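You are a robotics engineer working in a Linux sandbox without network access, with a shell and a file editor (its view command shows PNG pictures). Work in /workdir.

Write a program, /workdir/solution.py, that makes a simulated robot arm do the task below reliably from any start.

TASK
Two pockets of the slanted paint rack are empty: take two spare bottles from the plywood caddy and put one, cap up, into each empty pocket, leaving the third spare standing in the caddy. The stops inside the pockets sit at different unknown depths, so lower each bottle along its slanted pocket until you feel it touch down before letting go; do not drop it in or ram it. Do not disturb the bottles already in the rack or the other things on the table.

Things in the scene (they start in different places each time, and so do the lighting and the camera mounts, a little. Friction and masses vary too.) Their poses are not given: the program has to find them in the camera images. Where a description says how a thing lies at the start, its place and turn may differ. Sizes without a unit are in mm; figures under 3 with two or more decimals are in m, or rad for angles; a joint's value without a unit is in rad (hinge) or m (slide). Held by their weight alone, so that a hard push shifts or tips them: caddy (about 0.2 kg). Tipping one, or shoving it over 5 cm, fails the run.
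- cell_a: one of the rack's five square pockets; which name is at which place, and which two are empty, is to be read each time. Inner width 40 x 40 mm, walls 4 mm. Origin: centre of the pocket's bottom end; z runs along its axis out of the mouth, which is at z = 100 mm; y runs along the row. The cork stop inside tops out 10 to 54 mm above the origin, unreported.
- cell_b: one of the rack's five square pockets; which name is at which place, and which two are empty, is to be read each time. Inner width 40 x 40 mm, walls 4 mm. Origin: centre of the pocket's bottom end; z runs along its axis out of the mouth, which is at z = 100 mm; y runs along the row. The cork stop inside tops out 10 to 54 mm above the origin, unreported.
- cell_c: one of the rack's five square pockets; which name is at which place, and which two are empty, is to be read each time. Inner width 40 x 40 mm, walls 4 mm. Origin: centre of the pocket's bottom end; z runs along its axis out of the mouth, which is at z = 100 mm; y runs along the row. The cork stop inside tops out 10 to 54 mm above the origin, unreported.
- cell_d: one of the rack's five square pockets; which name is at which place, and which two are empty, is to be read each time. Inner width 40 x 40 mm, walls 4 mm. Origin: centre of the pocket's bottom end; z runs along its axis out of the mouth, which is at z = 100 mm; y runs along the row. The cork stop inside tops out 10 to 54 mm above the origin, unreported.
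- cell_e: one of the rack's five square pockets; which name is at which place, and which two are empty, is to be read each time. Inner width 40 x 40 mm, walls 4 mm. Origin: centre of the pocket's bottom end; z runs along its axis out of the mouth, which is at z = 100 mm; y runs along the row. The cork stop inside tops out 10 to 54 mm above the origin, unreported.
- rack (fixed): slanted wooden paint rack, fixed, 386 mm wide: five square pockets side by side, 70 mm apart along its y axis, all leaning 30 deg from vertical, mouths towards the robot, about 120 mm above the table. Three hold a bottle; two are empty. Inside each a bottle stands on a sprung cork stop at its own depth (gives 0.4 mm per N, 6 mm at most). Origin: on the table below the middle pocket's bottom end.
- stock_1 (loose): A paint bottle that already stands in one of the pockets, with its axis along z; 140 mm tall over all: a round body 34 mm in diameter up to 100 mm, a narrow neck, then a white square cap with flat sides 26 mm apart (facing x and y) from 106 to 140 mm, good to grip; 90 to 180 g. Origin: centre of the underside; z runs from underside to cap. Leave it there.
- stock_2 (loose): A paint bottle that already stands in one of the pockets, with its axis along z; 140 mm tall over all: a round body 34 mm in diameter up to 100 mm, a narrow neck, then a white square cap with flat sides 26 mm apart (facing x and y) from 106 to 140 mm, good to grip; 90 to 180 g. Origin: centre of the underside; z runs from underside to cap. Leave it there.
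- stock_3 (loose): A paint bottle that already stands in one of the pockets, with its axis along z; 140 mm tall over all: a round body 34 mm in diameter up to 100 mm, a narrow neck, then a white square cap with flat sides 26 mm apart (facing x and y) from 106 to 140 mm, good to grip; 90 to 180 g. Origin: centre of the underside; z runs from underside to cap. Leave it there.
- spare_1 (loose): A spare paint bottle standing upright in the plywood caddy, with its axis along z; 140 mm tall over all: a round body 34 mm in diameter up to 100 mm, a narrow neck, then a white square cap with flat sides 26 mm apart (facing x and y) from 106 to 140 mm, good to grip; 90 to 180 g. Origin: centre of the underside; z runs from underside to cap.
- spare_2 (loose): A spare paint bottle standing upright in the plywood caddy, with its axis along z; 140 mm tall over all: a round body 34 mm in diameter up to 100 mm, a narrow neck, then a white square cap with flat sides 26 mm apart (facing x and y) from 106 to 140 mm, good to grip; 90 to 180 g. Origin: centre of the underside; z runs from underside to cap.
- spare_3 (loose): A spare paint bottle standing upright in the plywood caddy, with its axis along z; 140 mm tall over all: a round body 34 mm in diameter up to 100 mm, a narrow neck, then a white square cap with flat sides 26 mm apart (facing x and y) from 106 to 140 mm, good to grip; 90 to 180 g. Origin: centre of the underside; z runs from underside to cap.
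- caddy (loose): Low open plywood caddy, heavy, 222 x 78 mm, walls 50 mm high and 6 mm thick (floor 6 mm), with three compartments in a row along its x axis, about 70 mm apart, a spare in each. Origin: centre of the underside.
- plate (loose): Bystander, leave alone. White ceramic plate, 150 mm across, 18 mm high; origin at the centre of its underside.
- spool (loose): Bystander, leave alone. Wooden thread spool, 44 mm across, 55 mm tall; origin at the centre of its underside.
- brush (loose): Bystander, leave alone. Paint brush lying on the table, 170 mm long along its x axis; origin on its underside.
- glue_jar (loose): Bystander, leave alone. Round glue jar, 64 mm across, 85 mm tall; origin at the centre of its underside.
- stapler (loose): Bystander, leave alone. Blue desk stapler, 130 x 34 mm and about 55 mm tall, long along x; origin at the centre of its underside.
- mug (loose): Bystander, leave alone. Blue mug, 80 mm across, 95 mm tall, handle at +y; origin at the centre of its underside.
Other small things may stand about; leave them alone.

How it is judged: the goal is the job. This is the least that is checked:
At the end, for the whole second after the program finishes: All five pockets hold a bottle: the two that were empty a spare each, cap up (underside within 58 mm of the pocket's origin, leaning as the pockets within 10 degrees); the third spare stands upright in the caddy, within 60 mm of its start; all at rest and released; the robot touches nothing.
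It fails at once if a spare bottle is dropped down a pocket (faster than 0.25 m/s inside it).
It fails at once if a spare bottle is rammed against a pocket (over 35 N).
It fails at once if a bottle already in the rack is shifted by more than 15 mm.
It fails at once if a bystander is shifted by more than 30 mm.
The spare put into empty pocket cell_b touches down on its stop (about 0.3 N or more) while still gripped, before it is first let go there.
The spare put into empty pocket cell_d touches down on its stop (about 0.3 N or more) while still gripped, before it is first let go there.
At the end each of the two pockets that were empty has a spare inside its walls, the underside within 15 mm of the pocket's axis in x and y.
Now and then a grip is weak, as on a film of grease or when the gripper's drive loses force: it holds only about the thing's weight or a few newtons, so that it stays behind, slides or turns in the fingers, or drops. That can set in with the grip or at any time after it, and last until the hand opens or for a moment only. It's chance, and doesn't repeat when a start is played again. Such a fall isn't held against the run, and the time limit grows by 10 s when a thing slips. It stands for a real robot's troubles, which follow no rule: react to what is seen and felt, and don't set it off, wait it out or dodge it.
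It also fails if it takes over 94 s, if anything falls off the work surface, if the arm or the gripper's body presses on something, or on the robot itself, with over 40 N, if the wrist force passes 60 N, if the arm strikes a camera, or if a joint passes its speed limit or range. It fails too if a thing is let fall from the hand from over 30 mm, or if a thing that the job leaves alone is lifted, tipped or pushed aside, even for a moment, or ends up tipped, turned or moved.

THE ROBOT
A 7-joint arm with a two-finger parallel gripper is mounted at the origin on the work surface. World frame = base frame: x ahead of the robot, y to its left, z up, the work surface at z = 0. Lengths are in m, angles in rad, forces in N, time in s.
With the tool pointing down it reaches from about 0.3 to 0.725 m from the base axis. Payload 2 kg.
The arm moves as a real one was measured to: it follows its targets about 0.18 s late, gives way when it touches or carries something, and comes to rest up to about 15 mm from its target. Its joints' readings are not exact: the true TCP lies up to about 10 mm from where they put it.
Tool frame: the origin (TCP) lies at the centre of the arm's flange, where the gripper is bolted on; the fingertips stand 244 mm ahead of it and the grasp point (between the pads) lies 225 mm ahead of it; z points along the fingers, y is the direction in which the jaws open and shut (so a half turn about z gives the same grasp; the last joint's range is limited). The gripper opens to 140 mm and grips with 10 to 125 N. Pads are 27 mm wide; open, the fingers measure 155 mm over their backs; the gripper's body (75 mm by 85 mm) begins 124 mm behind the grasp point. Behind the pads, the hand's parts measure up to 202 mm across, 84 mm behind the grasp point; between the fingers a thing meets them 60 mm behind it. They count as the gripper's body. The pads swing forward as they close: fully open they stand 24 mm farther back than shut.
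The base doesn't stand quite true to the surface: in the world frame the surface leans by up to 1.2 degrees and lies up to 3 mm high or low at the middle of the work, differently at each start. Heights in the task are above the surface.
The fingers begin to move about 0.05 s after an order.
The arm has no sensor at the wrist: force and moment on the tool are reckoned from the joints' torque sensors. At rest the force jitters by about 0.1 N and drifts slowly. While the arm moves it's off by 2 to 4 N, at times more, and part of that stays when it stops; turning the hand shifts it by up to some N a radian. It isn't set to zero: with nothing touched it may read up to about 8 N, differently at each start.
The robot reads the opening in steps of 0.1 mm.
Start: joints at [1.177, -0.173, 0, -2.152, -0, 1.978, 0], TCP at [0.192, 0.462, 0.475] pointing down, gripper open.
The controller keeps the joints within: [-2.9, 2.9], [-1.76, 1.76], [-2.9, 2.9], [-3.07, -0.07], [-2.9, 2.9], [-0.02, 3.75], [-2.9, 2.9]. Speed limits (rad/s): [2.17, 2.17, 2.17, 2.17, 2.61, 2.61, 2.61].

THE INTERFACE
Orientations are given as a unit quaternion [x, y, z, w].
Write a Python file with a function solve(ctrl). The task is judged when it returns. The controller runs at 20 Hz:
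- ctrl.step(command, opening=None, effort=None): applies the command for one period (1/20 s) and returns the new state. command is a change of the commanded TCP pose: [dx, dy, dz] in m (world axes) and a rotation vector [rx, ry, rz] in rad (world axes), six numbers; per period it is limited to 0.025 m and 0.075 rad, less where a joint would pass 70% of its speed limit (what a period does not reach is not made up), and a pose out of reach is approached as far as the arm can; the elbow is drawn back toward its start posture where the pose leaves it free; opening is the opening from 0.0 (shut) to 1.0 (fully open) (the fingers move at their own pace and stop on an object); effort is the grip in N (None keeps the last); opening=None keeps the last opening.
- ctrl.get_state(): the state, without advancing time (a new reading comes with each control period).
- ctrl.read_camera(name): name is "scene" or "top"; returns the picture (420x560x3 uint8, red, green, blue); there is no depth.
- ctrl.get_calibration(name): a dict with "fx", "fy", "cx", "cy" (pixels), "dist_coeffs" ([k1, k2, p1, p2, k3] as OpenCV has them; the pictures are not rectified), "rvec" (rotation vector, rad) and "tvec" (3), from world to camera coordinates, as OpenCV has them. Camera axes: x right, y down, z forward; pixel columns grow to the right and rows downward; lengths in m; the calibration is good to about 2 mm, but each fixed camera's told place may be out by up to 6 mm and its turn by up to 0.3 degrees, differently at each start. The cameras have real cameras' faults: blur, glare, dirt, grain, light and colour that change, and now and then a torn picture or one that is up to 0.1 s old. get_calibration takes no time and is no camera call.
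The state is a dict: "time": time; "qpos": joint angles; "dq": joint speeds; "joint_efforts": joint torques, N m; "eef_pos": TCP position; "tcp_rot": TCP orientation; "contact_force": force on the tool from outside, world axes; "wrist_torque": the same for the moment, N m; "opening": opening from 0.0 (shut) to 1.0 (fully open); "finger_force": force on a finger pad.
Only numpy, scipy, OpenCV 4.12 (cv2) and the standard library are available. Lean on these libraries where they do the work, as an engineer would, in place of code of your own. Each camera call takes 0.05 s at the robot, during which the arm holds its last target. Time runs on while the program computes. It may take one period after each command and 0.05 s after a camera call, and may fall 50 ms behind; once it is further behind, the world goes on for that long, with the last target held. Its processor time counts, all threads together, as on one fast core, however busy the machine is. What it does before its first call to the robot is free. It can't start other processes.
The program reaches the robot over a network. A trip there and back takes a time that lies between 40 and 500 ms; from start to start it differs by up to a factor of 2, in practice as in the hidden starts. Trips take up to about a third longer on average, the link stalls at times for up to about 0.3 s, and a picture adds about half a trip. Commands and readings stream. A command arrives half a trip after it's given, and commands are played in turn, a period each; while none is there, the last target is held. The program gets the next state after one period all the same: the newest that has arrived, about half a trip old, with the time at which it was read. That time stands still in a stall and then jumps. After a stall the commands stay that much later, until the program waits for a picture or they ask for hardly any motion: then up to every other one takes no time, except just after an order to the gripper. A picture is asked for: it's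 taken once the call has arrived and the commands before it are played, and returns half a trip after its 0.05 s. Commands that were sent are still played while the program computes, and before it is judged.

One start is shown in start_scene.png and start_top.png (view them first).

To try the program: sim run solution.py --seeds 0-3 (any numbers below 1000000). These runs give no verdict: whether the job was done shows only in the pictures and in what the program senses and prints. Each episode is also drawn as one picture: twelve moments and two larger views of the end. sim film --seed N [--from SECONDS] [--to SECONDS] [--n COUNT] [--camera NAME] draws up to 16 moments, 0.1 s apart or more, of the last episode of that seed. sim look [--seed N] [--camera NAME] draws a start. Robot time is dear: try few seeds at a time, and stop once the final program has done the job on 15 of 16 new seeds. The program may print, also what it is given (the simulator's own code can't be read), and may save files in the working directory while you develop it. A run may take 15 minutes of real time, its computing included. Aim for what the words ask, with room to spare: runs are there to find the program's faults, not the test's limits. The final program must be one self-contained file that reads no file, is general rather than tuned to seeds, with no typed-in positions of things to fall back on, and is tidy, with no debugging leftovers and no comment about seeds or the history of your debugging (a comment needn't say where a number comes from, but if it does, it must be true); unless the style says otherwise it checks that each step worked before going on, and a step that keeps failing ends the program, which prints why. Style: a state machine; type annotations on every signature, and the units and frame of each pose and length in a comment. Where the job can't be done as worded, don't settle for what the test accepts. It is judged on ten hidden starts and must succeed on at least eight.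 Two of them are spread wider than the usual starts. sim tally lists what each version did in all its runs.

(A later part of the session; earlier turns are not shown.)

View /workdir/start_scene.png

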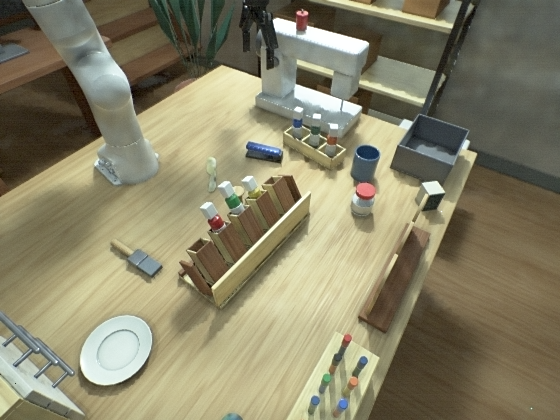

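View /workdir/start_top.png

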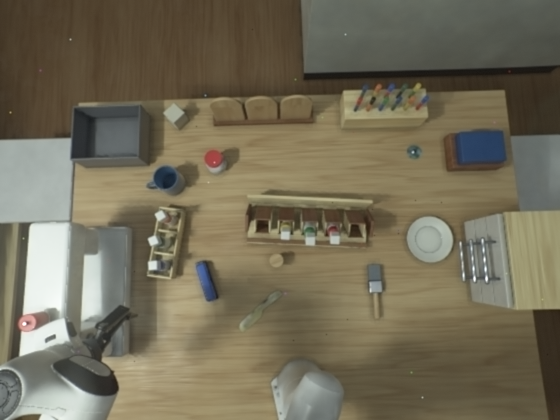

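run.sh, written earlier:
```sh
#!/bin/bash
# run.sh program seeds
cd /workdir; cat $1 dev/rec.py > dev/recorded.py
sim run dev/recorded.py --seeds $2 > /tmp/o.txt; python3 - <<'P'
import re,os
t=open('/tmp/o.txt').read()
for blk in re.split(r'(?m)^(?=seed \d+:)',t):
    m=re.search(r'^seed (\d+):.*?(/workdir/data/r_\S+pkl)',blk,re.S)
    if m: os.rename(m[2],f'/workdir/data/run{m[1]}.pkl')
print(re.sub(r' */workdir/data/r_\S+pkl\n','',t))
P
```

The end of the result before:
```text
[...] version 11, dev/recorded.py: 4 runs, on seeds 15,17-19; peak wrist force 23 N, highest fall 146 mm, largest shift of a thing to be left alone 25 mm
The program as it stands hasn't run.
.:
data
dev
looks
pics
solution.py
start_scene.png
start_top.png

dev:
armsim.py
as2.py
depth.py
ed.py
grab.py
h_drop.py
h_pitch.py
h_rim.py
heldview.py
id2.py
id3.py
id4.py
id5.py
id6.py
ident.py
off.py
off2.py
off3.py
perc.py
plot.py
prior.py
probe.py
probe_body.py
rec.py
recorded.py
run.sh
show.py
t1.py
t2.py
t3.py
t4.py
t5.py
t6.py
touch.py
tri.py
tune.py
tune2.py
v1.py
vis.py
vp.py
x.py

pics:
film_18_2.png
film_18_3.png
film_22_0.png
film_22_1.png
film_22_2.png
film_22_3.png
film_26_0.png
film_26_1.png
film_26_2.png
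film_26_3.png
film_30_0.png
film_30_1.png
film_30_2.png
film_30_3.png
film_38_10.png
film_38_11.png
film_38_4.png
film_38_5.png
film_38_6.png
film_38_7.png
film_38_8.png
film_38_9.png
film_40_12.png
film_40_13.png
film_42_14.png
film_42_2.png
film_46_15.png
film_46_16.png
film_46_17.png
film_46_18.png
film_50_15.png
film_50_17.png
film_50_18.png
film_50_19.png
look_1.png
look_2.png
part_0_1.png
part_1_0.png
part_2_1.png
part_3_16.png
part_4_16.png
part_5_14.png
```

```bash
cd /workdir && sed -n '/def aim/,$p' solution.py
```

View /workdir/pics/film_50_19.png

```bash
cd /workdir && cat dev/rec.py dev/run.sh dev/h_drop.py dev/ed.py; ls data
```

```text
    def aim(self) -> State:
        """See how the bottle sits in the hand; after a large correction, look again."""
        arm = self.arm
        arm.hold(0.25)
        bottle = self.locate_held()
        if self.dropped():
            self.say("the bottle slid out of the fingers above the pocket")
            return State.REVIEW
        if bottle.score < HELD_SEEN:
            self.say(f"the held bottle is not made out (score {bottle.score:.2f})")
            arm.steer(arm.path([arm.goal.shifted(0.012 * EZ)], 0.05), self.held.pos, EZ)
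            return State.AIM
        self.held = arm.tool.inverse() @ bottle.frame
        seen = self.underside(arm.tool)
        askew = np.linalg.norm(np.cross(bottle.frame.rot[:, 2], self.pocket.rot[:, 2]))  # rad
        self.say(f"underside at {(1000 * seen).round(1)} mm in the pocket's frame, "
                 f"{np.degrees(askew):.1f} deg askew (score {bottle.score:.2f})")
        arm.start_here()
        if np.hypot(*seen[:2]) < 0.015 and MOUTH + 0.012 < seen[2] < MOUTH + 0.060 and askew < 0.08:
            return State.LOWER
        arm.steer(arm.path([self.in_line(MOUTH + 0.028)], 0.05), self.held.pos, self.pocket.rot[:, 2])
        if arm.settle(self.held.pos, 0.003, 1.0) > 0.015:
            raise StepFailed("the arm cannot line the bottle up with the pocket")
        return State.AIM

    def lower(self) -> State:
        """Slide the bottle down the pocket until something bears it."""
        arm, point, axis = self.arm, self.held.pos, self.pocket.rot[:, 2]
        sight = unit(self.pocket.inverse().apply(self.cameras[0].centre) * (1, 1, 0))
        aside = (self.RIM_RETRIES[self.rim_touches] @ [sight, np.cross(EZ, sight)])[:2]
        if self.purpose is not State.LOWER:  # not already in the pocket
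            arm.steer(arm.path([self.in_line(RIM_TOUCH + 0.014, aside)], 0.04), point, axis)
            self.rest = arm.force(8)
        height = self.underside(arm.goal)[2]
        while height > STOP_SPAN[0] - 0.035 and not self.dropped():
            here = self.underside(arm.tool)
            if self.pressure(3) > (SEATED_FORCE if here[2] < MOUTH - 0.010 else TOUCH_FORCE + 1.0):
                break
            if here[2] > RIM_TOUCH - 0.002:  # enter only while on the axis
                speed = np.interp(np.linalg.norm(here[:2] - aside), [0.001, 0.0025], [0.018, 0.003])
            else:
                speed = 0.040 if MOUTH - 0.008 > height > STOP_SPAN[1] + 0.010 else 0.020
            height -= PERIOD * (min(speed, 0.010) if self.pressure() > TOUCH_FORCE else speed)
            arm.steer([self.in_line(height, aside)], point, axis, gain=1.0 if here[2] > MOUTH else 0.6)
        arm.hold(0.25)
        if self.dropped():
            self.say("the bottle slid out of the fingers at the pocket")
            self.withdraw()
            return State.REVIEW
        here = self.underside(arm.tool)
        self.say(f"borne at {(1000 * here).round(1)} mm with {self.pressure(3):.1f} N")
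        if here[2] < STOP_SPAN[1] + 0.012 and self.pressure(3) > TOUCH_FORCE:
            return State.RELEASE
        return State.BACK_OUT

    def back_out(self) -> State:
        """Draw back a bottle that did not reach the stop; the rim tells how high it really is."""
        arm, axis = self.arm, self.pocket.rot[:, 2]
        here = self.underside(arm.tool)
        self.purpose = State.LIFT
        surprise = here[2] - RIM_TOUCH
        if abs(surprise) < 0.015 and self.pressure(3) > TOUCH_FORCE:
            self.rim_touches += 1
            if self.rim_touches == len(self.RIM_RETRIES):
                raise StepFailed("the bottle does not go into the pocket")
            if self.rim_touches > 1 and abs(surprise) < 0.0025:  # another look would tell the same
                arm.steer(arm.path([self.in_line(RIM_TOUCH + 0.016, here[:2])], 0.05), self.held.pos, axis)
                return State.LOWER
            self.held = self.held.shifted(-surprise * arm.tool.rot.T @ axis)
        arm.steer(arm.path([self.in_line(MOUTH + 0.028)], 0.06), self.held.pos, axis)
        arm.hold(0.2)
        return State.AIM

    def withdraw(self) -> None:
        """Open the fingers and draw them back along the pocket's axis, past the other caps."""
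        arm, axis = self.arm, self.pocket.rot[:, 2]
        arm.move_fingers(RELEASE_OPENING - (0.008 if self.pitch else 0.0), 0.10)
        arm.hold(0.1)
        height = self.pocket.inverse().apply(arm.goal.apply(GRASP.pos))[2]
        arm.steer(arm.path([arm.goal.shifted(max(0.245 - height, 0.06) * axis)], 0.12, 0.5), GRASP.pos, axis)

    def release(self) -> State:
        """Ease the stop's spring, let go gently and see that the bottle has stayed."""
        arm, axis = self.arm, self.pocket.rot[:, 2]
        pressed = self.underside(arm.tool)[2]
        arm.steer(arm.path([arm.goal.shifted(0.025 * axis)], 0.014), self.held.pos, axis,
                  lambda: self.pressure() < 0.7 * SEATED_FORCE
                  or self.underside(arm.tool)[2] > pressed + 0.002, gain=0.0)
        arm.hold(0.15)
        self.say(f"eased {1e3*(self.underside(arm.tool)[2]-pressed):.1f} {self.pressure():.1f}")
        arm.move_fingers(arm.gap + 0.004, 0.010)
        arm.move_fingers(arm.gap + 0.008, 0.030)
        self.withdraw()
        cap = find_in_pocket(self.look(cameras=1), self.pocket)
        self.say(f"let go; its cap shows in the pocket with score {cap.score:.2f}")
        self.empty.pop(0)
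        if self.empty:
            return State.CHOOSE if cap.score > SEEN else State.REVIEW
        short_of_time = arm.state["time"] > TIME_LIMIT - 8.0
        return State.DONE if short_of_time and cap.score > SEEN else State.REVIEW

    def review(self) -> State:
        """Get out of the cameras' way and see what is still to be done."""
        arm = self.arm
        arm.order_fingers(PICK_OPENING, GRIP_FORCE)
        arm.travel(way_between(arm.goal, raised(self.home)), 0.40)
        arm.hold(0.2)
        views = self.look()
        self.caddy = fit_caddy(views, self.caddy).frame
        caps = [find_in_pocket(views, self.rack @ pocket) for pocket in POCKETS]
        self.say(f"caps in the pockets {np.round([cap.score for cap in caps], 2)}")
        if self.empty and caps[self.empty[0]].score > SEEN:
            self.say("the bottle slid into its pocket: gripping it to feel that it is on the stop")
            self.plan(facing(caps[self.empty[0]].frame, self.rack.rot[:, 1]), 0.0, State.LOWER)
            return State.REACH
        self.empty = [i for i in self.to_fill if caps[i].score < SEEN]
        if not self.empty:
            left = best_of(find_spare(views, self.caddy, x) for x in COMPARTMENTS)
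            if left.score < SPARE_SEEN:
                raise StepFailed("the pockets are filled, but the third spare is not seen in the caddy")
            return State.DONE
        if len(self.spares) > len(self.empty):
            return State.CHOOSE
        stray = self.find_stray(views)
        self.say(f"the loose spare is at {stray.frame.pos.round(3)} m, its axis along "
                 f"{stray.frame.rot[:, 2].round(2)} (score {stray.score:.2f})")
        if stray.score < SPARE_SEEN:
            raise StepFailed("a spare that slipped is nowhere to be seen")
        (self.plan_standing if stray.frame.rot[2, 2] > 0.5 else self.plan_lying)(stray.frame)
        return State.REACH


def solve(ctrl: Any) -> None:
    job = Job(ctrl)
    try:
        job.run()
        job.say("done: five pockets filled, one spare left in the caddy")
    except StepFailed as failure:
        job.say(f"stopped: {failure}")
```

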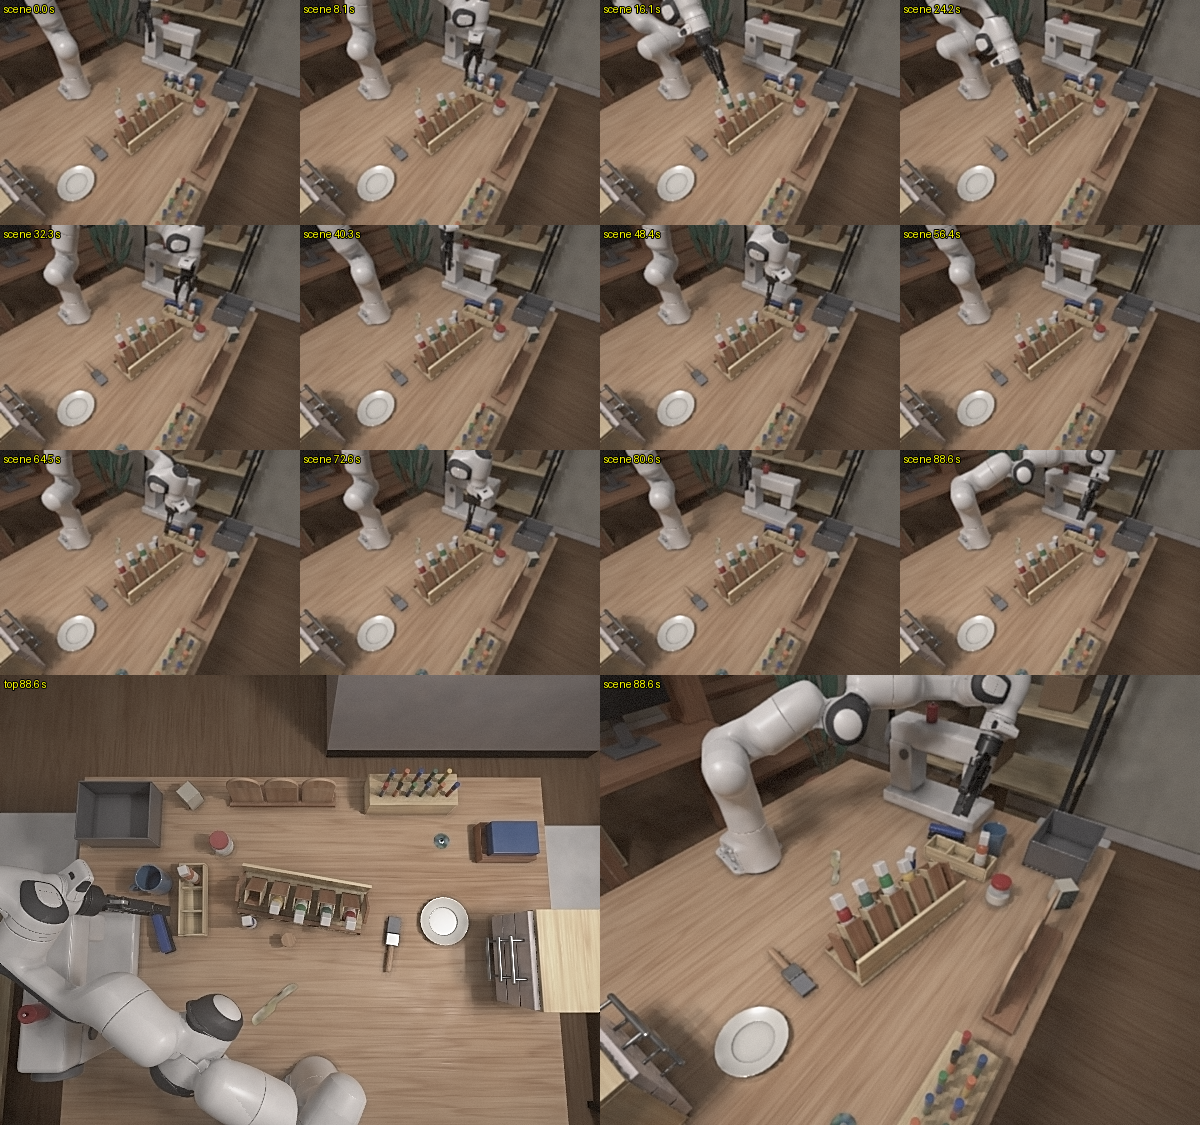

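```text

class _Rec:
    def __init__(s,c): s.c=c; s.log=[]; s.pics=[]; s.cal={n:c.get_calibration(n) for n in('scene','top')}
    def step(s,cmd,opening=None,effort=None):
        st=s.c.step(cmd,opening,effort); s.log.append((np.array(cmd),opening,effort,st)); return st
    def get_state(s): return s.c.get_state()
    def get_calibration(s,n): return s.c.get_calibration(n)
    def read_camera(s,n):
        im=s.c.read_camera(n); s.pics.append((n,len(s.log),s.c.get_state(),im)); return im
_solve=solve
def solve(ctrl):
    import pickle,time,traceback
    r=_Rec(ctrl)
    np.set_printoptions(suppress=True)
    try: _solve(r)
    except Exception: print(traceback.format_exc())
    finally:
        fn=f'/workdir/data/r_{time.time():.5f}.pkl';P=r.pics
        P=[(*P[i+1][:3],np.maximum(np.minimum(P[i][3],P[i+1][3]),np.minimum(np.maximum(P[i][3],P[i+1][3]),P[i+2][3]))) for i in range(0,len(P)-2,3)]
        pickle.dump(dict(log=r.log,pics=P,med=1,cal=r.cal),open(fn,'wb'));print(fn)
#!/bin/bash
# run.sh program seeds
cd /workdir; cat $1 dev/rec.py > dev/recorded.py
sim run dev/recorded.py --seeds $2 > /tmp/o.txt; python3 - <<'P'
import re,os
t=open('/tmp/o.txt').read()
for blk in re.split(r'(?m)^(?=seed \d+:)',t):
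    m=re.search(r'^seed (\d+):.*?(/workdir/data/r_\S+pkl)',blk,re.S)
    if m: os.rename(m[2],f'/workdir/data/run{m[1]}.pkl')
print(re.sub(r' */workdir/data/r_\S+pkl\n','',t))
P

_send=Arm.send;_init=Job.__init__;_J={}
def _i(self,c): _init(self,c);_J['j']=self;_J['n']=0
def _s(self,t):
    j=_J['j'];g=self.tool.apply(GRASP.pos)
    if _J['n']==0 and self.gap<.03 and self.state['finger_force']>50 and j.empty:
        r=j.rack.inverse().apply(g)
        if TRIG: _J['n']=1;print('   harness opens',g.round(3))
    if 0<_J['n']<8:
        self.order={'opening':.24 if _J['n']<7 else 0.,'effort':70};_J['n']+=1
    _send(self,t)
    if 0<_J['n']<12 and _J['n']>=8: _J['n']+=1
    if 0<_J['n']<12: self.state=dict(self.state,finger_force=69.)
Arm.send=_s;Job.__init__=_i
s=open('/workdir/solution.py').read()
def between(a,b,new):
    global s
    i=s.index(a);j=s.index(b,i);s=s[:i]+new+s[j:]
def rep(a,b):
    global s
    assert s.count(a)==1,(s.count(a),a);s=s.replace(a,b)
def save(): open('/workdir/solution.py','w').write(s)
b1
id0.pkl
id1.pkl
id2.pkl
id3.pkl
run0.pkl
run1.pkl
run10.pkl
run11.pkl
run12.pkl
run13.pkl
run14.pkl
run15.pkl
run16.pkl
run17.pkl
run18.pkl
run19.pkl
run2.pkl
run3.pkl
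run4.pkl
run5.pkl
run6.pkl
run7.pkl
run8.pkl
run9.pkl
s0.pkl
s1.pkl
s10.pkl
s11.pkl
s12.pkl
s13.pkl
s14.pkl
s15.pkl
s2.pkl
s3.pkl
s4.pkl
s5.pkl
s6.pkl
s7.pkl
s8.pkl
s9.pkl
```

```bash
cd /workdir && cat > dev/stray.py <<'E'
import sys,pickle,numpy as np,time
sys.path.insert(0,'/workdir')
from solution import *
np.set_printoptions(suppress=True,precision=3)
for sd in sys.argv[1:]:
    d=pickle.load(open(f'/workdir/data/run{sd}.pkl','rb'))
    cams=[Camera(n,d['cal'][n]) for n in('scene','top')]
    P=d['pics']
    first=[View(c,p[3]) for c,p in zip(cams,P[:2])]
    rack=find_rack(first).frame;caddy=find_caddy(first,rack).frame
    home=np.array(P[0][2]['eef_pos'])
    for a,b in zip(P[2:],P[3:]):
        if a[0]=='scene' and b[0]=='top' and np.linalg.norm(np.array(a[2]['eef_pos'])-home)<.06:
            v=[View(cams[0],a[3]),View(cams[1],b[3])]
            cd=fit_caddy(v,caddy).frame
            print(sd,round(a[2]['time'],1),'caddy moved',cd.pos-caddy.pos)
            print('  stand',[round(find_spare(v,cd,x).score,2) for x in COMPARTMENTS])
            L=[find_leaning(v,cd,x) for x in COMPARTMENTS]
            print('  lean',[(round(l.score,2),round(v[1].evidence(spare_wire,l.frame),2),round(v[1].evidence(cap_wire,l.frame),2),round(v[0].evidence(cap_wire,l.frame),2)) for l in L])
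            for m in (0.02,0.0):
                al=lambda p:in_reach(p,.72)&(p[...,0]>.1)&~over_rack(rack,p,m)&~over_caddy(cd,p,m*.75)
                s=find_on_table(v,first,(rack.pos[2]+cd.pos[2])/2,al)
                print('  table',m,round(s.score,2),s.frame.pos,s.frame.rot[:,2],rack.inverse().apply(s.frame.pos))
E
python3 dev/stray.py 15 16 17 18 19 2>&1 | sed 's/np.float[0-9]*//g'
```

```text
15 14.9 caddy moved [ 0.    -0.     0.001]
  stand [(-0.1), (0.46), (0.44)]
  lean [((0.17), (0.02), (0.04), (0.07)), ((0.34), (0.2), (0.23), (0.23)), ((0.41), (0.23), (0.29), (0.36))]
  table 0.02 0.41 [0.413 0.054 0.011] [-0.985  0.174  0.   ] [-0.202  0.05   0.015]
  table 0.0 0.41 [0.413 0.054 0.011] [-0.985  0.174  0.   ] [-0.202  0.05   0.015]
16 13.7 caddy moved [ 0. -0.  0.]
  stand [(-0.01), (0.35), (0.37)]
  lean [((0.13), (0.15), (0.19), (0.05)), ((0.37), (0.41), (0.43), (0.21)), ((0.36), (0.04), (0.04), (0.35))]
  table 0.02 0.37 [0.315 0.056 0.019] [-0.23  -0.973  0.   ] [-0.228  0.052  0.013]
  table 0.0 0.37 [0.315 0.056 0.019] [-0.23  -0.973  0.   ] [-0.228  0.052  0.013]
17 14.5 caddy moved [ 0. -0. -0.]
  stand [(-0.06), (0.38), (0.43)]
  lean [((0.2), (0.19), (0.11), (0.01)), ((0.29), (0.14), (0.13), (0.18)), ((0.38), (0.2), (0.16), (0.37))]
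  table 0.02 0.42 [0.395 0.026 0.004] [-0.462 -0.887  0.   ] [-0.213  0.028  0.009]
  table 0.0 0.42 [0.395 0.026 0.004] [-0.462 -0.887  0.   ] [-0.213  0.028  0.009]
17 26.1 caddy moved [ 0. -0. -0.]
  stand [(-0.06), (0.38), (0.42)]
  lean [((0.13), (0.17), (0.19), (0.01)), ((0.29), (0.15), (0.13), (0.18)), ((0.37), (0.2), (0.15), (0.37))]
  table 0.02 0.42 [0.395 0.026 0.004] [-0.467 -0.884  0.   ] [-0.213  0.028  0.01 ]
  table 0.0 0.42 [0.395 0.026 0.004] [-0.467 -0.884  0.   ] [-0.213  0.028  0.01 ]
17 86.5 caddy moved [ 0.001 -0.001  0.004]
  stand [(-0.11), (-0.02), (0.42)]
  lean [((0.23), (0.08), (0.08), (0.07)), ((0.2), (0.05), (0.06), (0.1)), ((0.28), (0.08), (0.04), (0.2))]
  table 0.02 0.07 [ 0.388  0.324 -0.002] [0.985 0.175 0.   ] [-0.235  0.325 -0.002]
  table 0.0 0.07 [ 0.388  0.324 -0.002] [0.985 0.175 0.   ] [-0.235  0.325 -0.002]
18 16.4 caddy moved [ 0.002 -0.001  0.002]
  stand [(-0.07), (0.4), (0.42)]
  lean [((0.23), (0.05), (0.03), (0.17)), ((0.35), (0.11), (0.1), (0.19)), ((0.45), (0.28), (0.34), (0.28))]
  table 0.02 0.34 [ 0.43  -0.015  0.011] [-0.716 -0.699  0.   ] [-0.184  0.046  0.013]
  table 0.0 0.34 [ 0.43  -0.015  0.011] [-0.716 -0.699  0.   ] [-0.184  0.046  0.013]
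19 42.0 caddy moved [ 0.    -0.    -0.001]
  stand [(-0.08), (-0.03), (0.46)]
  lean [((0.29), (0.14), (0.08), (0.19)), ((0.18), (0.08), (0.12), (0.11)), ((0.48), (0.24), (0.26), (0.38))]
  table 0.02 0.09 [0.514 0.489 0.035] [-0.958 -0.286  0.   ] [-0.118  0.44   0.026]
  table 0.0 0.09 [0.514 0.489 0.035] [-0.958 -0.286  0.   ] [-0.118  0.44   0.026]
19 54.9 caddy moved [ 0.    -0.    -0.001]
  stand [(-0.07), (-0.06), (0.46)]
  lean [((0.23), (0.12), (0.16), (0.13)), ((0.22), (0.05), (0.05), (0.22)), ((0.46), (0.06), (0.05), (0.4))]
  table 0.02 0.09 [0.514 0.485 0.037] [-0.962 -0.273  0.   ] [-0.117  0.437  0.027]
  table 0.0 0.09 [0.514 0.485 0.037] [-0.962 -0.273  0.   ] [-0.117  0.437  0.027]
19 67.7 caddy moved [ 0.    -0.    -0.001]
  stand [(-0.07), (-0.07), (0.46)]
  lean [((0.23), (0.11), (0.15), (0.14)), ((0.21), (0.06), (0.08), (0.14)), ((0.48), (0.2), (0.23), (0.4))]
  table 0.02 0.08 [0.514 0.489 0.035] [-0.959 -0.284  0.   ] [-0.118  0.44   0.026]
  table 0.0 0.08 [0.514 0.489 0.035] [-0.959 -0.284  0.   ] [-0.118  0.44   0.026]
19 80.1 caddy moved [ 0.    -0.    -0.001]
  stand [(-0.08), (-0.07), (0.46)]
  lean [((0.29), (0.14), (0.08), (0.18)), ((0.19), (0.03), (0.08), (0.11)), ((0.47), (0.24), (0.26), (0.37))]
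  table 0.02 0.09 [0.513 0.49  0.036] [-0.953 -0.304  0.   ] [-0.119  0.441  0.026]
  table 0.0 0.09 [0.513 0.49  0.036] [-0.953 -0.304  0.   ] [-0.119  0.441  0.026]
```

```bash
cd /workdir && cp solution.py dev/v2.py && cat > /tmp/e.py <<'E'
from ed import *
rep('''        self.say(f"eased {1e3*(self.underside(arm.tool)[2]-pressed):.1f} {self.pressure():.1f}")
''','')
rep('''        short_of_time = arm.state["time"] > TIME_LIMIT - 8.0
        return State.DONE if short_of_time and cap.score > SEEN else State.REVIEW
''','''        if cap.score > SEEN and arm.state["time"] > TIME_LIMIT - 8.0:
            self.say("done: both pockets are filled; no time is left to check the caddy")
            return State.DONE
        return State.REVIEW
''')
rep('''is not seen in the caddy")
            return State.DONE''','''is not seen in the caddy")
            self.say("done: both pockets are filled, and the third spare stands in the caddy")
            return State.DONE''')
rep('''        job.say("done: five pockets filled, one spare left in the caddy")
''','')
rep('''def solve(ctrl: Any) -> None:
''','''def solve(ctrl: Any) -> None:
    """Do the job, or stop and print why it cannot be done."""
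''')
rep("(4.5, 0), (-4.5, 0), (0, 3), (0, -3), (9, 0), (-9, 0)]","(4.5, 0), (-4.5, 0), (9, 0), (-9, 0), (0, 3), (0, -3)]")
rep('''HELD_SEEN = 0.33
''','''LEANING_SEEN = 0.34  # free to tilt, the model also half fits an empty caddy
HELD_SEEN = 0.33
''')
between('    def find_stray','    # ---- states','''    def find_stray(self, views: Sequence[View]) -> Sighting:
        """The spare (world) that is neither in a pocket nor known to stand in the caddy."""
        taken = [self.caddy.inverse().apply(spare.pos)[0] for spare in self.spares]
        free = [x for x in COMPARTMENTS if all(abs(x - other) > 0.035 for other in taken)]
        standing = best_of(find_spare(views, self.caddy, x) for x in free)
        if standing.score > 1.5 * SPARE_SEEN:
            return standing

        def open_table(points: Array) -> Array:
            return (in_reach(points, 0.72) & (points[..., 0] > 0.1)
                    & ~over_rack(self.rack, points, 0.02) & ~over_caddy(self.caddy, points, 0.015))

        height = (self.rack.pos[2] + self.caddy.pos[2]) / 2  # m, world z of the table
        found = best_of([standing, find_on_table(views, self.first_views, height, open_table)])
        leaning = best_of(find_leaning(views, self.caddy, x) for x in free)
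        if leaning.score > max(LEANING_SEEN, found.score):
            return leaning
        if found.score < SPARE_SEEN:
            raise StepFailed("a spare that slipped is not seen anywhere the hand can get at it")
        return found

''')
rep('''        if stray.score < SPARE_SEEN:
            raise StepFailed("a spare that slipped is nowhere to be seen")
''','')
rep('''    def plan_standing(self, bottle: Pose) -> None:''','''    def plan_standing(self, bottle: Pose) -> None:''')
rep('''        return np.linalg.norm(cv2.remap(self.sharp, where[None], None, cv2.INTER_LINEAR), axis=-1).mean()

    def stripes(self, bottle: Pose, heights: Sequence[float], shifts: Array = np.zeros((1, 3))) -> Array:
''','''        field = cv2.remap(self.sharp, where[None], None, cv2.INTER_LINEAR)
        return np.linalg.norm(field, axis=-1).mean()

    def stripes(self, bottle: Pose, heights: Sequence[float],
                shifts: Array = np.zeros((1, 3))) -> Array:
''')
rep('''            scores += STRIPE_WEIGHT * np.mean([view.stripes(guess, stripes, shifts) for view in views], axis=0)
''','''            banded = [view.stripes(guess, stripes, shifts) for view in views]
            scores += STRIPE_WEIGHT * np.mean(banded, axis=0)
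''')
rep('''    return Sighting(bottle, np.mean([view.evidence(model, bottle)
                                     + STRIPE_WEIGHT * view.stripes(bottle, stripes)[0] for view in views]))
''','''    scores = [view.evidence(model, bottle) + STRIPE_WEIGHT * view.stripes(bottle, stripes)[0]
              for view in views]
    return Sighting(bottle, np.mean(scores))
''')
rep('''        frame = refine(views, held_wire, found.frame, [0.0015] * 3 + [0.02, 0.02, 0], 0.04, cost=cost).frame
''','''        steps = [0.0015] * 3 + [0.02, 0.02, 0]  # m, rad
        frame = refine(views, held_wire, found.frame, steps, 0.04, cost=cost).frame
''')
rep('''        arm.steer(arm.path([arm.goal.shifted(max(0.245 - height, 0.06) * axis)], 0.12, 0.5), GRASP.pos, axis)
''','''        clear = arm.goal.shifted(max(0.245 - height, 0.06) * axis)  # world
        arm.steer(arm.path([clear], 0.12, 0.5), GRASP.pos, axis)
''')
rep('''apply(arm.goal.apply(GRASP.pos))[2]
        clear''','''apply(arm.goal.apply(GRASP.pos))[2]  # m, pocket frame
        clear''')
rep('''        height = self.underside(arm.goal)[2]
''','''        height = self.underside(arm.goal)[2]  # m, pocket frame, like aside and here
''')
rep('''        hover = self.in_line(MOUTH + 0.040)
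''','''        hover = self.in_line(MOUTH + 0.040)  # world
''')
rep('''        above = self.wanted.shifted(-self.offset) @ pose(z=-0.060)
''','''        above = self.wanted.shifted(-self.offset) @ pose(z=-0.060)  # world, as the arm reads it
''')
rep('''        arm, grasp = self.arm, self.wanted.shifted(-self.offset)
''','''        arm, grasp = self.arm, self.wanted.shifted(-self.offset)  # world, as the arm reads it
''')
rep('''        out = start.shifted(0.050 * (axis if axis[2] > 0.5 else EZ))
''','''        out = start.shifted(0.050 * (axis if axis[2] > 0.5 else EZ))  # world, like up
''')
rep('''        seen = self.underside(arm.tool)
''','''        seen = self.underside(arm.tool)  # m, pocket frame
''')
rep('''        surprise = here[2] - RIM_TOUCH
''','''        surprise = here[2] - RIM_TOUCH  # m, along the pocket
''')
rep('''        pressed = self.underside(arm.tool)[2]
''','''        pressed = self.underside(arm.tool)[2]  # m, pocket frame
''')
rep('''            short = twist(arm.tool, grasp)[:3] @ along
''','''            short = twist(arm.tool, grasp)[:3] @ along  # m, along the fingers
''')
rep('''if self.purpose is State.TURN_ROUND else CAP_HALF)
''','''if self.purpose is State.TURN_ROUND else CAP_HALF)  # m
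''')
rep('''        end = Pose(turn(self.swing * EZ) @ start.rot, start.pos)
''','''        end = Pose(turn(self.swing * EZ) @ start.rot, start.pos)  # world
''')
rep("not -0.005 < arm.gap - width < 0.004","not -0.006 < arm.gap - width < 0.004")
rep('''  caddy   centre of the underside: x along the row
''','''  caddy   centre of the underside: x along the row
A pose is in the world frame unless its comment names another.
''')
save()
E
PYTHONPATH=dev python3 /tmp/e.py && python3 - <<'E'
import ast,re
s=open('/workdir/solution.py').read();t=ast.parse(s)
for n in ast.walk(t):
    if isinstance(n,ast.FunctionDef):
        if n.returns is None or any(a.annotation is None and a.arg!='self' for a in n.args.args): print('unannot',n.name)
names=[n.name for n in ast.walk(t) if isinstance(n,(ast.FunctionDef,ast.ClassDef))]+[x.id for n in t.body if isinstance(n,ast.Assign) for y in n.targets for x in ast.walk(y) if isinstance(x,ast.Name)]+[a.name for n in t.body if isinstance(n,(ast.Import,ast.ImportFrom)) for a in n.names]
print([n for n in names if len(re.findall(r'\b'+n+r'\b',s))<2])
print([(i+1,len(l)) for i,l in enumerate(s.split('\n')) if len(l)>105])
E
grep -n -i "seed\|debug\|todo" solution.py
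sim run solution.py --seeds 100-103
```

```text
['solve', '__matmul__', 'at_height', 'survey', 'choose', 'turn_round', 'lift', 'carry', 'back_out', 'release', 'review', 'annotations', 'numpy']
[(536, 108), (639, 106), (873, 107), (1036, 106), (1064, 108), (1254, 107)]
seed 100: ran (54.83 s, 2.87 s of it while the program computed)
  peaks (forces smoothed over 0.04 s; joint_speed as a share of its limit): {'wrist_N': 12.9, 'joint_speed': 0.52}
  printed:
      2.1 s  rack at [ 0.562 -0.19   0.005] m (score 0.23, caps [0.24 0.25 0.31 0.08 0.05]), caddy at [ 0.561  0.244 -0.004] m (score 0.26, spares [0.34 0.46 0.41])
      5.1 s  the arm's reading is [-4.3 -1.5  2.1] mm off (score 0.58)
      7.8 s  gripped 23.7 mm with 70 N
     14.0 s  underside at [ -0.3   1.5 143.4] mm in the pocket's frame, 1.1 deg askew (score 0.41)
     22.0 s  borne at [ 0.5  2.5 19.4] mm with 10.2 N
     26.4 s  let go; its cap shows in the pocket with score 0.22
     29.8 s  the arm's reading is [-4.3 -1.5  2.1] mm off (score 0.32)
     32.7 s  gripped 23.6 mm with 70 N
     38.9 s  underside at [ -2.1   0.7 136.9] mm in the pocket's frame, 0.8 deg askew (score 0.43)
     45.9 s  borne at [-0.3  0.7 50. ] mm with 11.3 N
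     50.1 s  let go; its cap shows in the pocket with score 0.23
     53.4 s  caps in the pockets [0.26 0.26 0.3  0.25 0.3 ]
     53.5 s  done: both pockets are filled, and the third spare stands in the caddy
seed 101: ran (55.73 s, 3.37 s of it while the program computed)
  peaks (forces smoothed over 0.04 s; joint_speed as a share of its limit): {'wrist_N': 11.12, 'joint_speed': 0.63}
  printed:
      2.0 s  rack at [ 0.595 -0.163  0.002] m (score 0.28, caps [0.24 0.28 0.03 0.28 0.02]), caddy at [ 0.451  0.303 -0.007] m (score 0.27, spares [0.41 0.4  0.48])
      5.1 s  the arm's reading is [-4.5 -2.3 -0.8] mm off (score 0.59)
      8.0 s  gripped 23.5 mm with 69 N
     15.1 s  underside at [  4.7  14.6 141. ] mm in the pocket's frame, 0.9 deg askew (score 0.43)
     18.1 s  underside at [ -1.4   0.9 128.8] mm in the pocket's frame, 0.5 deg askew (score 0.41)
     23.9 s  borne at [ 1.3  1.1 27.8] mm with 11.0 N
     27.6 s  let go; its cap shows in the pocket with score 0.23
     31.1 s  the arm's reading is [-4.3 -1.5 -0. ] mm off (score 0.55)
     33.9 s  gripped 23.5 mm with 70 N
     40.1 s  underside at [-1.000e-01  4.800e+00  1.381e+02] mm in the pocket's frame, 0.4 deg askew (score 0.46)
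     47.2 s  borne at [ 0.4  1.4 31. ] mm with 9.6 N
     51.1 s  let go; its cap shows in the pocket with score 0.24
     54.3 s  caps in the pockets [0.24 0.28 0.28 0.28 0.29]
     54.4 s  done: both pockets are filled, and the third spare stands in the caddy
seed 102: ran (54.97 s, 2.98 s of it while the program computed)
  peaks (forces smoothed over 0.04 s; joint_speed as a share of its limit): {'wrist_N': 11.87, 'joint_speed': 0.6}
  printed:
      2.1 s  rack at [ 0.575 -0.08   0.002] m (score 0.28, caps [0.31 0.01 0.35 0.04 0.35]), caddy at [0.512 0.327 0.001] m (score 0.29, spares [0.41 0.48 0.47])
      5.3 s  the arm's reading is [-4.2 -1.7  4.9] mm off (score 0.67)
      7.9 s  gripped 23.7 mm with 69 N
     14.9 s  underside at [  0.4  11.  142.5] mm in the pocket's frame, 0.5 deg askew (score 0.52)
     21.8 s  borne at [ 0.8  1.5 36.9] mm with 9.9 N
     25.9 s  let go; its cap shows in the pocket with score 0.35
     29.5 s  the arm's reading is [-4.9 -1.5  5.8] mm off (score 0.57)
     32.5 s  gripped 23.8 mm with 69 N
     39.0 s  underside at [-1.00e-01  5.20e+00  1.42e+02] mm in the pocket's frame, 0.7 deg askew (score 0.56)
     45.9 s  borne at [ 0.3  0.9 40.2] mm with 12.4 N
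     50.3 s  let go; its cap shows in the pocket with score 0.29
     53.5 s  caps in the pockets [0.32 0.38 0.35 0.36 0.35]
     53.6 s  done: both pockets are filled, and the third spare stands in the caddy
seed 103: ran (78.01 s, 3.29 s of it while the program computed)
  peaks (forces smoothed over 0.04 s; joint_speed as a share of its limit): {'wrist_N': 12.54, 'joint_speed': 0.46}
  printed:
      2.2 s  rack at [ 0.597 -0.004 -0.015] m (score 0.24, caps [0.01 0.3  0.29 0.05 0.26]), caddy at [ 0.496  0.389 -0.018] m (score 0.29, spares [0.3  0.36 0.4 ])
      6.2 s  the arm's reading is [-4.  -0.9 -8.1] mm off (score 0.52)
      9.1 s  gripped 23.8 mm with 69 N
     16.6 s  underside at [ -7.7  -3.9 142.2] mm in the pocket's frame, 0.7 deg askew (score 0.47)
     23.7 s  borne at [ 2.7  1.3 45.7] mm with 10.4 N
     28.2 s  let go; its cap shows in the pocket with score 0.25
     31.8 s  the arm's reading is [-5.  -0.1 -6.5] mm off (score 0.60)
     34.7 s  gripped 28.4 mm with 67 N
     41.4 s  underside at [-12.   -1.5 146.4] mm in the pocket's frame, 1.8 deg askew (score 0.45)
     45.8 s  borne at [  0.9   1.6 103.2] mm with 9.3 N
     48.0 s  underside at [  3.3  -4.9 126.1] mm in the pocket's frame, 2.5 deg askew (score 0.62)
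     51.4 s  borne at [ -0.3   1.2 104.2] mm with 9.2 N
     57.0 s  borne at [  7.2  -4.3 105.1] mm with 8.4 N
     67.1 s  borne at [-0.7  7.7 21.8] mm with 10.0 N
     71.5 s  let go; its cap shows in the pocket with score 0.25
     76.5 s  caps in the pockets [0.19 0.29 0.29 0.3  0.26]
     76.7 s  done: both pockets are filled, and the third spare stands in the caddy
seed 100 drawn, picture: /workdir/pics/film_54_100.png
seed 101 drawn, picture: /workdir/pics/film_54_101.png
seed 102 drawn, picture: /workdir/pics/film_54_102.png
seed 103 drawn, picture: /workdir/pics/film_54_103.png
4 run
```

View /workdir/pics/film_54_103.png

```bash
cd /workdir && dev/run.sh solution.py 103; cat dev/show.py dev/heldview.py
```

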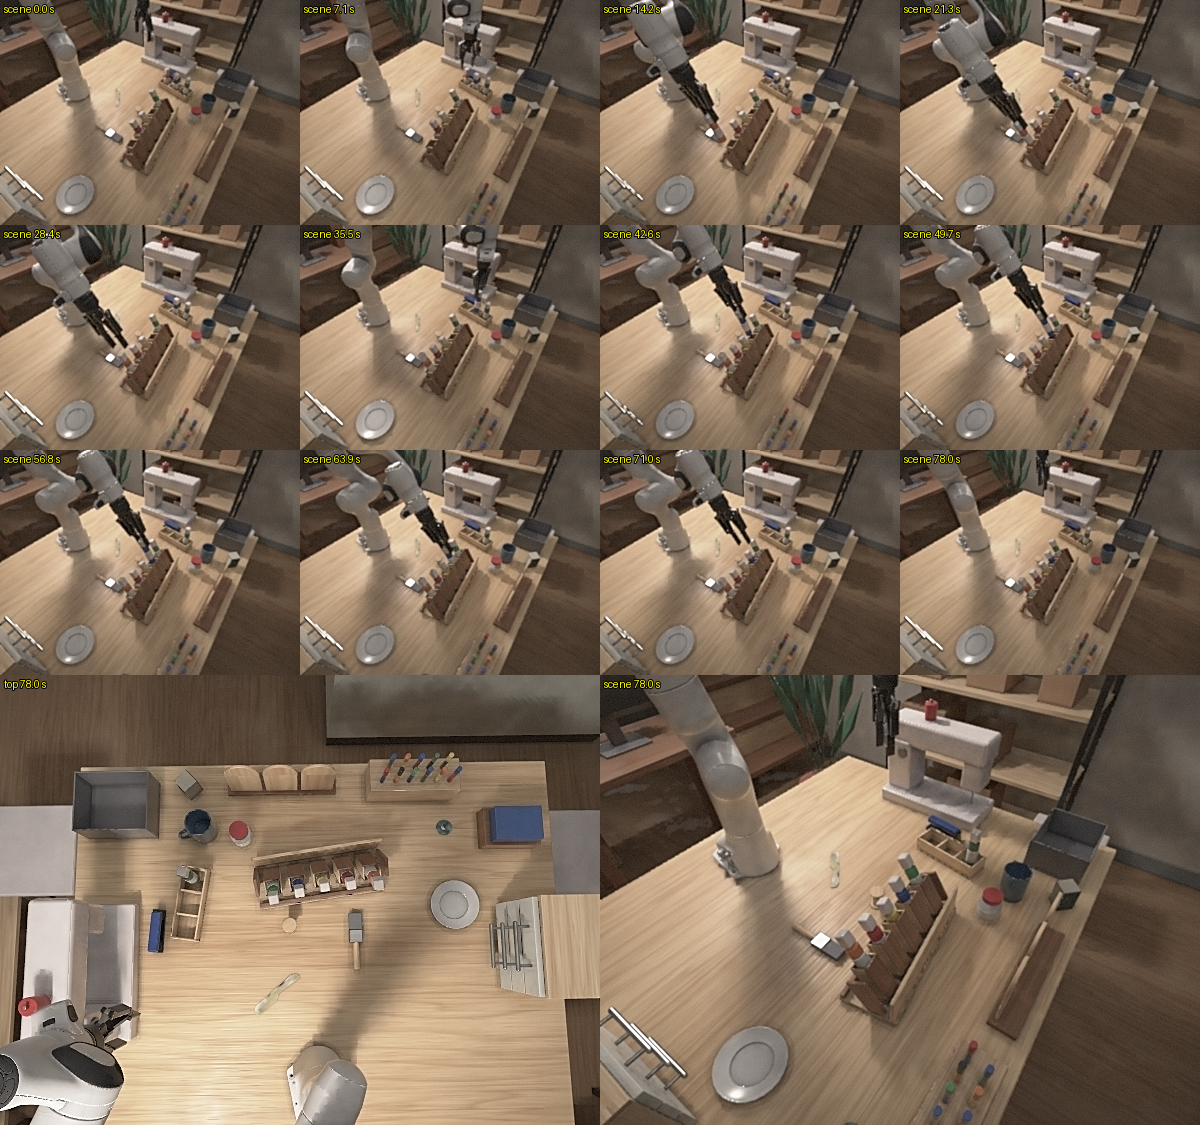

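```text
seed 103: ran (74.21 s, 3.35 s of it while the program computed)
  peaks (forces smoothed over 0.04 s; joint_speed as a share of its limit): {'wrist_N': 12.96, 'joint_speed': 0.46}
  printed:
      2.1 s  rack at [ 0.597 -0.004 -0.015] m (score 0.24, caps [0.01 0.3  0.29 0.05 0.26]), caddy at [ 0.496  0.389 -0.018] m (score 0.29, spares [0.3  0.36 0.4 ])
      6.2 s  the arm's reading is [-4.  -0.9 -8.1] mm off (score 0.52)
      9.1 s  gripped 23.8 mm with 69 N
     16.5 s  underside at [ -7.2  -3.9 142.5] mm in the pocket's frame, 0.7 deg askew (score 0.47)
     23.6 s  borne at [ 2.1  1.2 45.8] mm with 10.8 N
     28.2 s  let go; its cap shows in the pocket with score 0.26
     31.8 s  the arm's reading is [-4.8 -0.3 -6.9] mm off (score 0.60)
     34.7 s  gripped 24.0 mm with 69 N
     41.5 s  underside at [ -9.    0.6 142.4] mm in the pocket's frame, 0.7 deg askew (score 0.50)
     45.4 s  borne at [  0.5   0.6 103.9] mm with 8.2 N
     47.6 s  underside at [  4.   -1.5 126.1] mm in the pocket's frame, 0.4 deg askew (score 0.62)
     50.9 s  borne at [  0.2  -0.4 104.4] mm with 10.3 N
     54.8 s  borne at [  3.5  -3.6 104.7] mm with 9.0 N
     62.9 s  borne at [-3.   7.3 21.5] mm with 11.5 N
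     67.8 s  let go; its cap shows in the pocket with score 0.24
     72.7 s  caps in the pockets [0.2  0.29 0.29 0.3  0.26]
     72.9 s  done: both pockets are filled, and the third spare stands in the caddy
seed 103 drawn, picture: /workdir/pics/film_55_103.png
1 run

import sys,pickle,cv2,numpy as np
sys.path.insert(0,'/workdir');sys.path.insert(0,'/workdir/dev')
import solution as S
from plot import plot
from scipy.spatial.transform import Rotation
s=sys.argv[1];t0,t1=map(float,sys.argv[2:4])
d=pickle.load(open(f'/workdir/data/run{s}.pkl','rb'));L=d['log'];t=np.array([l[3]['time'] for l in L]);g=lambda k:np.array([l[3][k] for l in L])
R=Rotation.from_quat(g('tcp_rot'));tip=g('eef_pos')+R.apply([0,0,.3])
Rc=R[0];pc=g('eef_pos')[0].copy();ct=[];er=[]
for i,l in enumerate(L):
    pc=pc+l[0][:3];Rc=Rotation.from_rotvec(l[0][3:])*Rc;ct.append(pc+Rc.apply([0,0,.3]));er.append((Rc*R[i].inv()).as_rotvec())
ct=np.array(ct);m=(t>t0)&(t<t1);k=np.flatnonzero(m)[-1];loc=R[k].inv()
plot('/tmp/a.png',t[m],[('cmd-meas tip (tool axes)',np.clip(loc.apply(ct-tip)[m]*1e3,-30,30)),('tip xy (tool axes)',np.clip(loc.apply(tip-tip[k])[m,:2]*1e3,-20,20)),('tip z',loc.apply(tip-tip[k])[m,2]*1e3),('rot rel end',np.clip((loc*R).as_rotvec()[m]*1e3,-60,60)),('F tool',loc.apply(g('contact_force'))[m]),('open, ff',np.c_[g('opening')*140,g('finger_force')][m])],H=220)
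P=d['pics'];P=P[1::3] if not d.get('med') else P
row=[]
for n,_,st,im in P:
    if t0<st['time']<t1:
        p=st['eef_pos']+Rotation.from_quat(st['tcp_rot']).apply([0,0,.28]);c=S.Camera(n,d['cal'][n]).project(p)
        x=cv2.resize(cv2.getRectSubPix(im,(90,90),tuple(c))[...,::-1],None,fx=5,fy=5,interpolation=cv2.INTER_CUBIC);cv2.putText(x,'%.1f'%st['time'],(5,20),0,.7,(0,255,0),2);row.append(x)
while len(row)%4: row.append(0*row[0])
if row: cv2.imwrite('/tmp/b.png',np.vstack([np.hstack(row[i:i+4]) for i in range(0,len(row),4)]))
import sys,pickle,time,numpy as np,cv2
sys.path.insert(0,'/workdir');import solution as S
from scipy.spatial.transform import Rotation
np.set_printoptions(suppress=True)
def draw(v,im,w,c,z=7,R=26):
    c=np.round(c).astype(int);o=cv2.resize(im[c[1]-R:c[1]+R,c[0]-R:c[0]+R,::-1],None,fx=z,fy=z,interpolation=cv2.INTER_CUBIC)
    o=(o*(200/np.percentile(o,98))).clip(0,255).astype(np.uint8)
    for u in v.camera.project(w[0]): cv2.circle(o,tuple(np.round(((u-c+R+.5)*z-.5)*16).astype(int).tolist()),14,(0,255,0),-1,cv2.LINE_AA,4)
    return o
if __name__=='__main__':
  ims=[]
  for a in sys.argv[1:]:
    s,t0,t1=a.split(':')
    d=pickle.load(open(f'/workdir/data/{s}.pkl','rb'));P=d['pics'];C={n:S.Camera(n,d['cal'][n]) for n in d['cal']}
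    rack=S.find_rack([S.View(C[p[0]],p[3]) for p in P[:2]]).frame
    for i in range(len(P)-1):
        st=P[i+1][2]
        if P[i+1][0]!='top' or st['opening']>.25 or not float(t0)<st['time']<float(t1):continue
        V=[S.View(C[p[0]],p[3]) for p in P[i:i+2]];T=S.Pose(Rotation.from_quat(st['tcp_rot']).as_matrix(),st['eef_pos'])
        b=S.find_held(V,T@S.Pose(S.FLIP,np.array([0,0,.353])));H=T.inverse()@b.frame;print(s,round(st['time'],1),round(b.score,2),(H.pos*1e3).round(1),np.degrees(H.rot[:2,2]).round(1))
        ims.append(np.vstack([draw(v,p[3],S.place(b.frame,v.wire(S.held_wire,b.frame)),v.camera.project(b.frame.apply([0,0,.04]))) for v,p in zip(V,P[i:i+2])]))
  while len(ims)%5: ims.append(0*ims[0])
  cv2.imwrite('/tmp/a.png',np.vstack([np.hstack(ims[i:i+5]) for i in range(0,len(ims),5)]))
```

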